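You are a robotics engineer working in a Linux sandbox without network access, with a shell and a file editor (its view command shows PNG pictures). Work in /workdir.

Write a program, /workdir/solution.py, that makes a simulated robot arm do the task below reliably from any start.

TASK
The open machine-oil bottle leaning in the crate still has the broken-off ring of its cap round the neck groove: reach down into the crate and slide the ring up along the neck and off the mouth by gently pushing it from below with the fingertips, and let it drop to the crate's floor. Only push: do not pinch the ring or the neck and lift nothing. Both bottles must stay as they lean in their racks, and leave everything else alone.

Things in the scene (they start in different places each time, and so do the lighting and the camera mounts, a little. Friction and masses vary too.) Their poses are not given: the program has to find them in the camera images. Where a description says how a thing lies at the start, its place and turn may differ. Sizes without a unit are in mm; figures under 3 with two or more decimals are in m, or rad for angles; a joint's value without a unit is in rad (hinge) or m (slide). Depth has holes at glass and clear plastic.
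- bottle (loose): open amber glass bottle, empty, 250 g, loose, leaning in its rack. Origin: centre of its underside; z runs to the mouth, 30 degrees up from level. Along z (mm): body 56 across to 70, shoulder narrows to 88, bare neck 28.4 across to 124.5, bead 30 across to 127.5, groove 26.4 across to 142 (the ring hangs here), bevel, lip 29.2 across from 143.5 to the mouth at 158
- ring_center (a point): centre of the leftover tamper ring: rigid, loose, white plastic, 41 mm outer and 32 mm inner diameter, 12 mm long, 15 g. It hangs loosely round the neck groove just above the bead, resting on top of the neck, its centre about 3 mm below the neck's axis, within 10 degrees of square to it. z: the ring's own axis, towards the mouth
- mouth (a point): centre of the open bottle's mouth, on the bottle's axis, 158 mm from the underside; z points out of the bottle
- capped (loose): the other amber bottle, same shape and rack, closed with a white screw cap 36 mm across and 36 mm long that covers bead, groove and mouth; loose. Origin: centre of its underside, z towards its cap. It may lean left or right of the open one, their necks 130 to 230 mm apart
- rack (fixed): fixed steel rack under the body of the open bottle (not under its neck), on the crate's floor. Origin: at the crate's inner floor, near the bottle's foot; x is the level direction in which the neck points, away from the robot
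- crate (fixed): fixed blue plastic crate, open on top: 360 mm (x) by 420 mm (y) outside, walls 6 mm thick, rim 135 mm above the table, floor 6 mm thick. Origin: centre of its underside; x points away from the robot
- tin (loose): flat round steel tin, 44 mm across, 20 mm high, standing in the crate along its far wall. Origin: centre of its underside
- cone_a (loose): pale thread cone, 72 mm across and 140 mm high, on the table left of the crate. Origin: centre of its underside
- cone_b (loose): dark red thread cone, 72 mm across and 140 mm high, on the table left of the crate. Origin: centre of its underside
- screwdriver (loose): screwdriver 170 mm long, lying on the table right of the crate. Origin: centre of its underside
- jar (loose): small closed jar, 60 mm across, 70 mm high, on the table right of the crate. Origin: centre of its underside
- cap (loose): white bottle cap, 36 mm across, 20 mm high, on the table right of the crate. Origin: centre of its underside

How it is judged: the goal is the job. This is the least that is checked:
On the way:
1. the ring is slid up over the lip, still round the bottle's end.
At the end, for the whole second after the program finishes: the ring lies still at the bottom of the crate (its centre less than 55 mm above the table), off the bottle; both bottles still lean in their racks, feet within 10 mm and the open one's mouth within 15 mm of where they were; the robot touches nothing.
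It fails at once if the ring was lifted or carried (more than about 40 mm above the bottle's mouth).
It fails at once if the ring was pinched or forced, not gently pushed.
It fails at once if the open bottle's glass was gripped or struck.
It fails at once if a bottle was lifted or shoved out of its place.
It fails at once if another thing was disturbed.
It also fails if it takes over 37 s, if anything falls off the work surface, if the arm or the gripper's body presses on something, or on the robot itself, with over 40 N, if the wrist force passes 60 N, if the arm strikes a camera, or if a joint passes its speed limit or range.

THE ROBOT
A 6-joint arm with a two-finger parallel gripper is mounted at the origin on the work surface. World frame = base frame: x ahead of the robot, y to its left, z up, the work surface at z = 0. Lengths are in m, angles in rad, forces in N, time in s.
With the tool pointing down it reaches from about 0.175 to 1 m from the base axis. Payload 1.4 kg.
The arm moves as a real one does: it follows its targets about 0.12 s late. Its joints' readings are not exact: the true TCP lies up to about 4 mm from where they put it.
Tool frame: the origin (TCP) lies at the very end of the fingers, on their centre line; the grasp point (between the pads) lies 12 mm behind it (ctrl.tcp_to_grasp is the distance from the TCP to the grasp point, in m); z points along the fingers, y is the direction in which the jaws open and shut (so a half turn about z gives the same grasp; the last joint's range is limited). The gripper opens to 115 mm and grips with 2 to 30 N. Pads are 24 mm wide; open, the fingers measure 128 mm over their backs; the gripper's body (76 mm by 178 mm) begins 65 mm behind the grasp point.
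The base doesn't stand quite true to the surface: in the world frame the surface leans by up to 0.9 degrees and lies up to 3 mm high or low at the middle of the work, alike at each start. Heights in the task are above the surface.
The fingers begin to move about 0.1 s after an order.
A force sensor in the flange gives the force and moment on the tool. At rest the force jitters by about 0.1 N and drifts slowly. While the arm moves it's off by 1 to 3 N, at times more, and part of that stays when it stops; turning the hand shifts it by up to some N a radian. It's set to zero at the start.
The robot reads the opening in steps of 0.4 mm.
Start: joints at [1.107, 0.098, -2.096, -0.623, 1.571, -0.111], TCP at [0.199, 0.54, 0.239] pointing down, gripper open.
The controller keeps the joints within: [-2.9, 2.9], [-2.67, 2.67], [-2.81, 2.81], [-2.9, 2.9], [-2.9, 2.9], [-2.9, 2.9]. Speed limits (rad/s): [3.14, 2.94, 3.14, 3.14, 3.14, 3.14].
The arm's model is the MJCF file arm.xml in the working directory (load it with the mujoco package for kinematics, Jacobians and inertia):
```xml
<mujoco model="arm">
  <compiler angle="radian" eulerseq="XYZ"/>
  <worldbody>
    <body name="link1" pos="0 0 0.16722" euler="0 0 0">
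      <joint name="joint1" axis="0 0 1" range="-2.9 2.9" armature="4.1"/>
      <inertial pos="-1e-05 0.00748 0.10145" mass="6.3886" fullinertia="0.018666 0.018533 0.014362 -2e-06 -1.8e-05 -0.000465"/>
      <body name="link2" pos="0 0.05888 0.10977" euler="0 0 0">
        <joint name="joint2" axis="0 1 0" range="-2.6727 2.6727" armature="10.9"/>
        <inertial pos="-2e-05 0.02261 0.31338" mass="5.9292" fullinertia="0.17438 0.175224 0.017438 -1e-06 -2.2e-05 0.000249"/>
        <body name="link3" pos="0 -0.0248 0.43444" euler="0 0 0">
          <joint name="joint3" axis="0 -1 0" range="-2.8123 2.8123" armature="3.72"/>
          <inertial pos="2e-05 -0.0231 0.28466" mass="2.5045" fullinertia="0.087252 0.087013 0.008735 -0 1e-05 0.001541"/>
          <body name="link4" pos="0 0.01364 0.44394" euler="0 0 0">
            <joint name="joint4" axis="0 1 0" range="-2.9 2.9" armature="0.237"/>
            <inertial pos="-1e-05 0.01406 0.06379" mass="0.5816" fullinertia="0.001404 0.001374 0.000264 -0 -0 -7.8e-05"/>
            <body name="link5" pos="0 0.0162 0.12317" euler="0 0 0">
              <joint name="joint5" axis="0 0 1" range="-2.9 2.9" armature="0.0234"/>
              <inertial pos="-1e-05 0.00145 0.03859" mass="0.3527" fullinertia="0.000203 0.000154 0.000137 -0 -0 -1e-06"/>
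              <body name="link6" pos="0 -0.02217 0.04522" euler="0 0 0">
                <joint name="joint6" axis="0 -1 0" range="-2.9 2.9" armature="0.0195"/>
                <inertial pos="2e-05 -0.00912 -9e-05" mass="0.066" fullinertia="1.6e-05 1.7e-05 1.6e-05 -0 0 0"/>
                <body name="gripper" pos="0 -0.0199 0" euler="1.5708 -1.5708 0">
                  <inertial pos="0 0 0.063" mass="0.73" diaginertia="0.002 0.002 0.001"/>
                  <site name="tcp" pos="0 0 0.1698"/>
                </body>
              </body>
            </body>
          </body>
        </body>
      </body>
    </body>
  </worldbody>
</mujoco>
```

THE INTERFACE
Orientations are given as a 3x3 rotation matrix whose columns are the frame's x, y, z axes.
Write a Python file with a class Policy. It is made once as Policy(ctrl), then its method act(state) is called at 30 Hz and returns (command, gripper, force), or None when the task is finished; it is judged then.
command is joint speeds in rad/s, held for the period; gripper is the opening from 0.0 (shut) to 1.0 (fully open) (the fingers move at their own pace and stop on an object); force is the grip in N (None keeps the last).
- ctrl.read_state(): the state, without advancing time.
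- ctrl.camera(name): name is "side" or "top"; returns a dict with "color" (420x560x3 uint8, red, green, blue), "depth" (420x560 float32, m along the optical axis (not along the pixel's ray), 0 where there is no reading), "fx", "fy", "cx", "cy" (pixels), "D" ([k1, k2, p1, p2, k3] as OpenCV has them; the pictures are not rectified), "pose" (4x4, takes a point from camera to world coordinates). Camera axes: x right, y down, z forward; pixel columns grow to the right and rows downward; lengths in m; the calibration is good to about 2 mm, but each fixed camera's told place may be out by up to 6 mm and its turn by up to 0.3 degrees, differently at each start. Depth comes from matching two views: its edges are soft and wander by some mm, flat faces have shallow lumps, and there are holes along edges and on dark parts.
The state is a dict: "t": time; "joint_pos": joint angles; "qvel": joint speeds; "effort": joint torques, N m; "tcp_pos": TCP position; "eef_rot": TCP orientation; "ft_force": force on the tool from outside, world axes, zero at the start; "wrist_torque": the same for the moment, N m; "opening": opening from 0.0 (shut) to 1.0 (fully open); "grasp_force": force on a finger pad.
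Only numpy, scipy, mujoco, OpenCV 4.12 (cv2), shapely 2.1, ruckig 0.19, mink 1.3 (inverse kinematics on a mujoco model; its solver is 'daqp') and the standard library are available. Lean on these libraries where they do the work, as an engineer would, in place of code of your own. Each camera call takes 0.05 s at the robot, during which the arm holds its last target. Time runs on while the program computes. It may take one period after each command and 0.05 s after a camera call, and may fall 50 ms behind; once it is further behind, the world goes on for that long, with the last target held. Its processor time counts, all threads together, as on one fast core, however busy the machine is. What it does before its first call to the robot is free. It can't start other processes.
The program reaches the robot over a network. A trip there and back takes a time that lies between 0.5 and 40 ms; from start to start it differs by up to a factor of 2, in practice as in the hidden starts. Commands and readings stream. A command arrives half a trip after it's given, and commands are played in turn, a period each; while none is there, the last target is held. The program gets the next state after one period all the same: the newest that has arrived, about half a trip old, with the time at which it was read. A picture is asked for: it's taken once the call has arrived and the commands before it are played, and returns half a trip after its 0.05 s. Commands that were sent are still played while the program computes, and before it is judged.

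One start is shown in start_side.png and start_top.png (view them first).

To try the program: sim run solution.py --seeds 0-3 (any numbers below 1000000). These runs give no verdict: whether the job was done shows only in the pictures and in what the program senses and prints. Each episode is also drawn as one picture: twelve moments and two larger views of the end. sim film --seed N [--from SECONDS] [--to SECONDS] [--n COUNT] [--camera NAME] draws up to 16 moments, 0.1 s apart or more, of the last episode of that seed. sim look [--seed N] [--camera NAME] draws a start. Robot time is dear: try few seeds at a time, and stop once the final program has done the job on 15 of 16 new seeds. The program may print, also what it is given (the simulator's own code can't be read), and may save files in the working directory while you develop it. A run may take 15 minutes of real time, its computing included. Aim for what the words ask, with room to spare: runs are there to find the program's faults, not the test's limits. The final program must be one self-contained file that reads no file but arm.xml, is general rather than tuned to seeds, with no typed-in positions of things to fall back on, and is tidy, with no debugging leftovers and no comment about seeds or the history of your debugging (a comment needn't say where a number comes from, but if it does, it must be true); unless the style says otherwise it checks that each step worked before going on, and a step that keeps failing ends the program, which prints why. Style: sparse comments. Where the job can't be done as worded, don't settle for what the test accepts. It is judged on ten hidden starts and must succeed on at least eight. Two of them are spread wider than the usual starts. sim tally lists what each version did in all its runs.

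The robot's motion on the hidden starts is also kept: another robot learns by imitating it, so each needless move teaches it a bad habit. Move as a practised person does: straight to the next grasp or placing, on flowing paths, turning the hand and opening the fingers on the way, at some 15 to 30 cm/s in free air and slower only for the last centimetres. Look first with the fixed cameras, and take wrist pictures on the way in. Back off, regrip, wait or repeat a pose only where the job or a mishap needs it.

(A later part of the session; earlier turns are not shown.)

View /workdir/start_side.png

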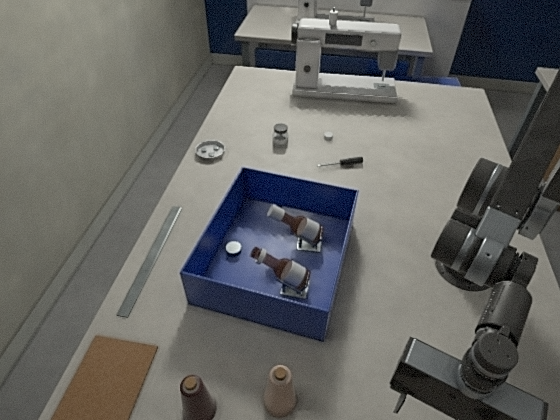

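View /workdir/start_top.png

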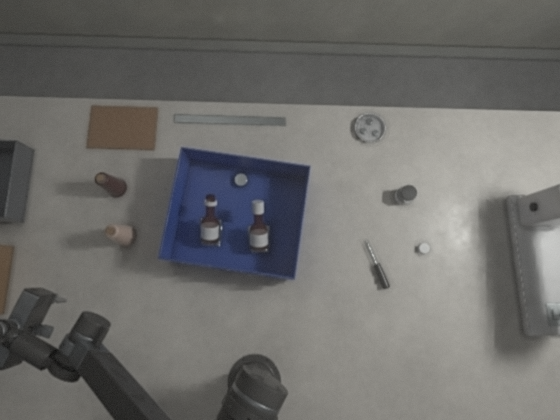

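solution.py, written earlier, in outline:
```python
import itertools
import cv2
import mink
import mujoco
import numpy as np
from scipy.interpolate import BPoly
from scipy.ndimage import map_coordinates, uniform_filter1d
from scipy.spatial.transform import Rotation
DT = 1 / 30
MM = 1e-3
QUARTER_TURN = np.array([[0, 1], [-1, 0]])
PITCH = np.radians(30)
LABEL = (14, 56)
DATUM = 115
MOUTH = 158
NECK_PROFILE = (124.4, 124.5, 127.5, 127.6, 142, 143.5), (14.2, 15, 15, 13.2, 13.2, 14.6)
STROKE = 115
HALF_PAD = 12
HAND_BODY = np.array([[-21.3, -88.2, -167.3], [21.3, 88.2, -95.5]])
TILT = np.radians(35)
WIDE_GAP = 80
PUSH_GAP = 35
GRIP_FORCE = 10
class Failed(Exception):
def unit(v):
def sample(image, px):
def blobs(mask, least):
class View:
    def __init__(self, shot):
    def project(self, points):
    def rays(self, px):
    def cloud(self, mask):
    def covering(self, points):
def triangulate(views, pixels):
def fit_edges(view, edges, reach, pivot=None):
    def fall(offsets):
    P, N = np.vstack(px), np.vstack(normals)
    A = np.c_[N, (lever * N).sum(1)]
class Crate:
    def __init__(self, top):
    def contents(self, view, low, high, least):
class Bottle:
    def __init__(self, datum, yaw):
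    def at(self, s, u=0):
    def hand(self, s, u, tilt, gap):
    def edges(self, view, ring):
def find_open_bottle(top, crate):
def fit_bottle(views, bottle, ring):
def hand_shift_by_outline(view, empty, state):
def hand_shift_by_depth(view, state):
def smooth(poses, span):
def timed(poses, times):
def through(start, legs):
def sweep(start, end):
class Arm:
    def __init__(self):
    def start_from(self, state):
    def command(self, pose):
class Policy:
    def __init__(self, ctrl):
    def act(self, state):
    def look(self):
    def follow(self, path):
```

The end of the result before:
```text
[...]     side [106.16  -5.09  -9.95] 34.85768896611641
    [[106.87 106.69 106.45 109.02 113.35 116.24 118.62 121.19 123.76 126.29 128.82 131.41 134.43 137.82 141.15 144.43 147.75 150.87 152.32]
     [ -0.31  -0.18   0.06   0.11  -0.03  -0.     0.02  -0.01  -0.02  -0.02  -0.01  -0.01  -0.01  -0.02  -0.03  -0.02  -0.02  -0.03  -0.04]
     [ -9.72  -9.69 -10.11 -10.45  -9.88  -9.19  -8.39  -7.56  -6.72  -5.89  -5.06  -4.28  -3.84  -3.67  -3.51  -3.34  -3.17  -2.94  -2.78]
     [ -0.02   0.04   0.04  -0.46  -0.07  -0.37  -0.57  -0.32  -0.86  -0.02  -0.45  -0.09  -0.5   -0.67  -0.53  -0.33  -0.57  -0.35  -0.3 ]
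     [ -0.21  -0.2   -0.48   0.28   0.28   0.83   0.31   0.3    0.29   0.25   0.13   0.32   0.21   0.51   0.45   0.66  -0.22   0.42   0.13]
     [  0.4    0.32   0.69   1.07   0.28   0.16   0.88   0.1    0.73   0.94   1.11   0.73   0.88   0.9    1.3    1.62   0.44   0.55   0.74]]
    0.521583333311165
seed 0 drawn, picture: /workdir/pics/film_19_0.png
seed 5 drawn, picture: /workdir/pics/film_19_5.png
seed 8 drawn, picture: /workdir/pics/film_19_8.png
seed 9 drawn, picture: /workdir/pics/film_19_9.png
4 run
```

```bash
cd /workdir; cat > t7.py <<'E'
import pickle,glob,cv2,numpy as np
from solution import *
T=[]
for f in sorted(glob.glob('tch/*')):
    raw,res=pickle.load(open(f,'rb'));print(f)
    for i in (0,2,3,4,5,9):
        st,c=raw[i];v=View(c);w=55;o=np.round(v.project(res[0]+[0,0,.0])).astype(int)-w
        T.append(cv2.resize((255*(c['color'][o[1]:o[1]+2*w,o[0]:o[0]+2*w,::-1]/255)**.7).astype('u1'),None,fx=3,fy=3,interpolation=cv2.INTER_CUBIC))
cv2.imwrite('o.png',np.vstack([np.hstack(T[i:i+6]) for i in range(0,len(T),6)]))
E
python t7.py; sim film --seed 0 --from 4 --to 12 --n 12 --camera top
```

View /workdir/o.png

```text
tch/0.4989.pkl
tch/0.5016.pkl
tch/0.5216.pkl
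tch/0.5721.pkl
picture: /workdir/pics/part_1_0.png
```

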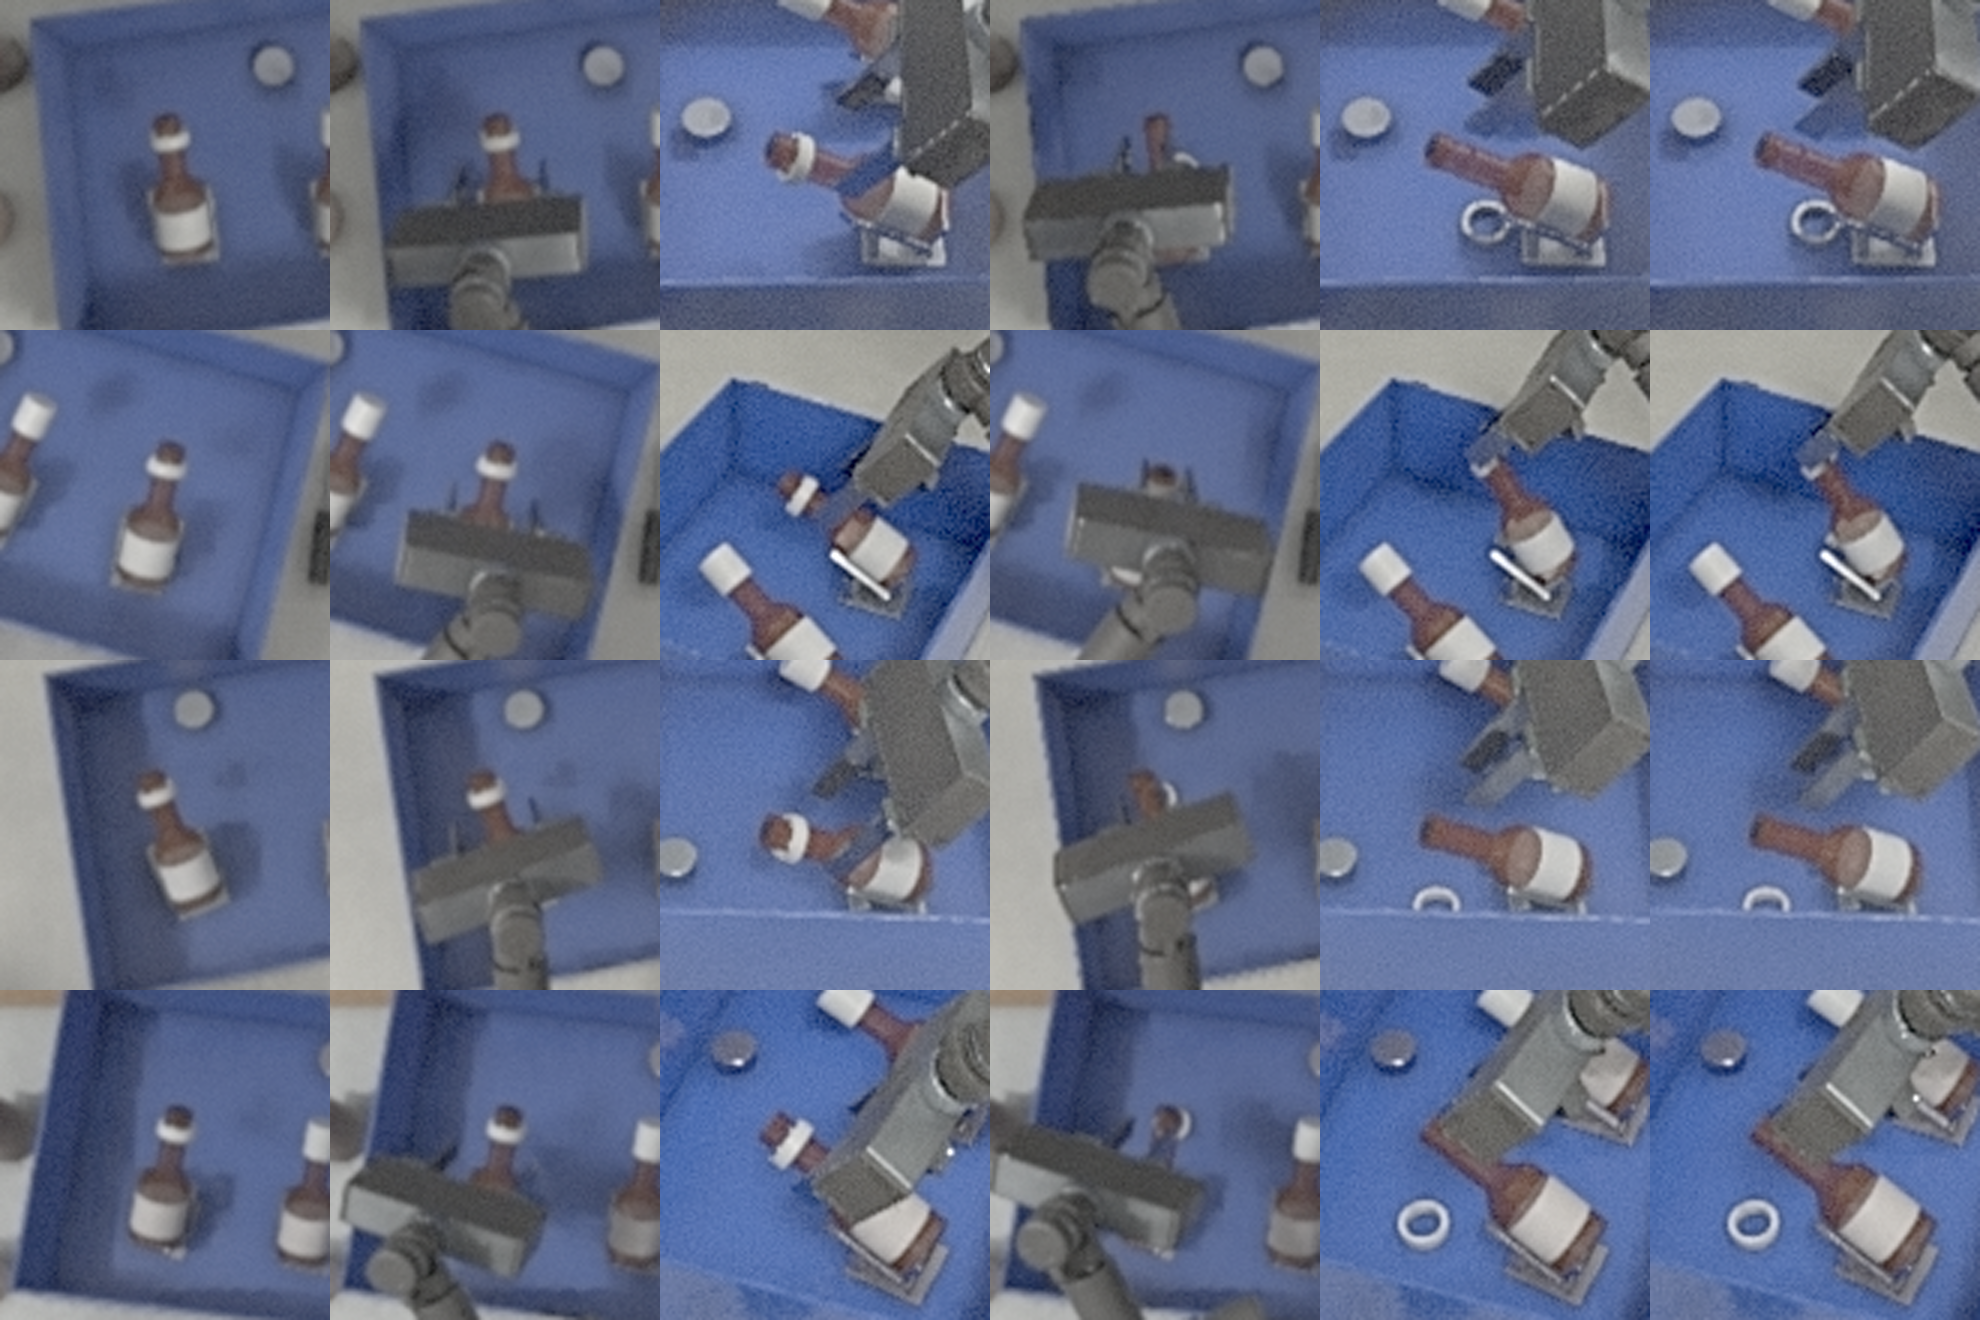

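```bash
cd /workdir; sim film --seed 0 --from 4 --to 10 --n 16 --camera side; python -c "
import cv2,numpy as np,glob,os
f=max(glob.glob('pics/part*'),key=os.path.getmtime);im=cv2.imread(f);print(im.shape);h,w=im.shape[0]//4,im.shape[1]//4
T=[cv2.resize(im[i*h:(i+1)*h,j*w:(j+1)*w][int(h*.28):int(h*.53),int(w*.44):int(w*.63)],(480,480),interpolation=cv2.INTER_CUBIC) for i in range(4) for j in range(4)]
cv2.imwrite('o.png',np.vstack([np.hstack(T[i:i+4]) for i in range(0,16,4)]))"
```

View /workdir/o.png

```text
picture: /workdir/pics/part_2_0.png
(900, 1200, 3)
```

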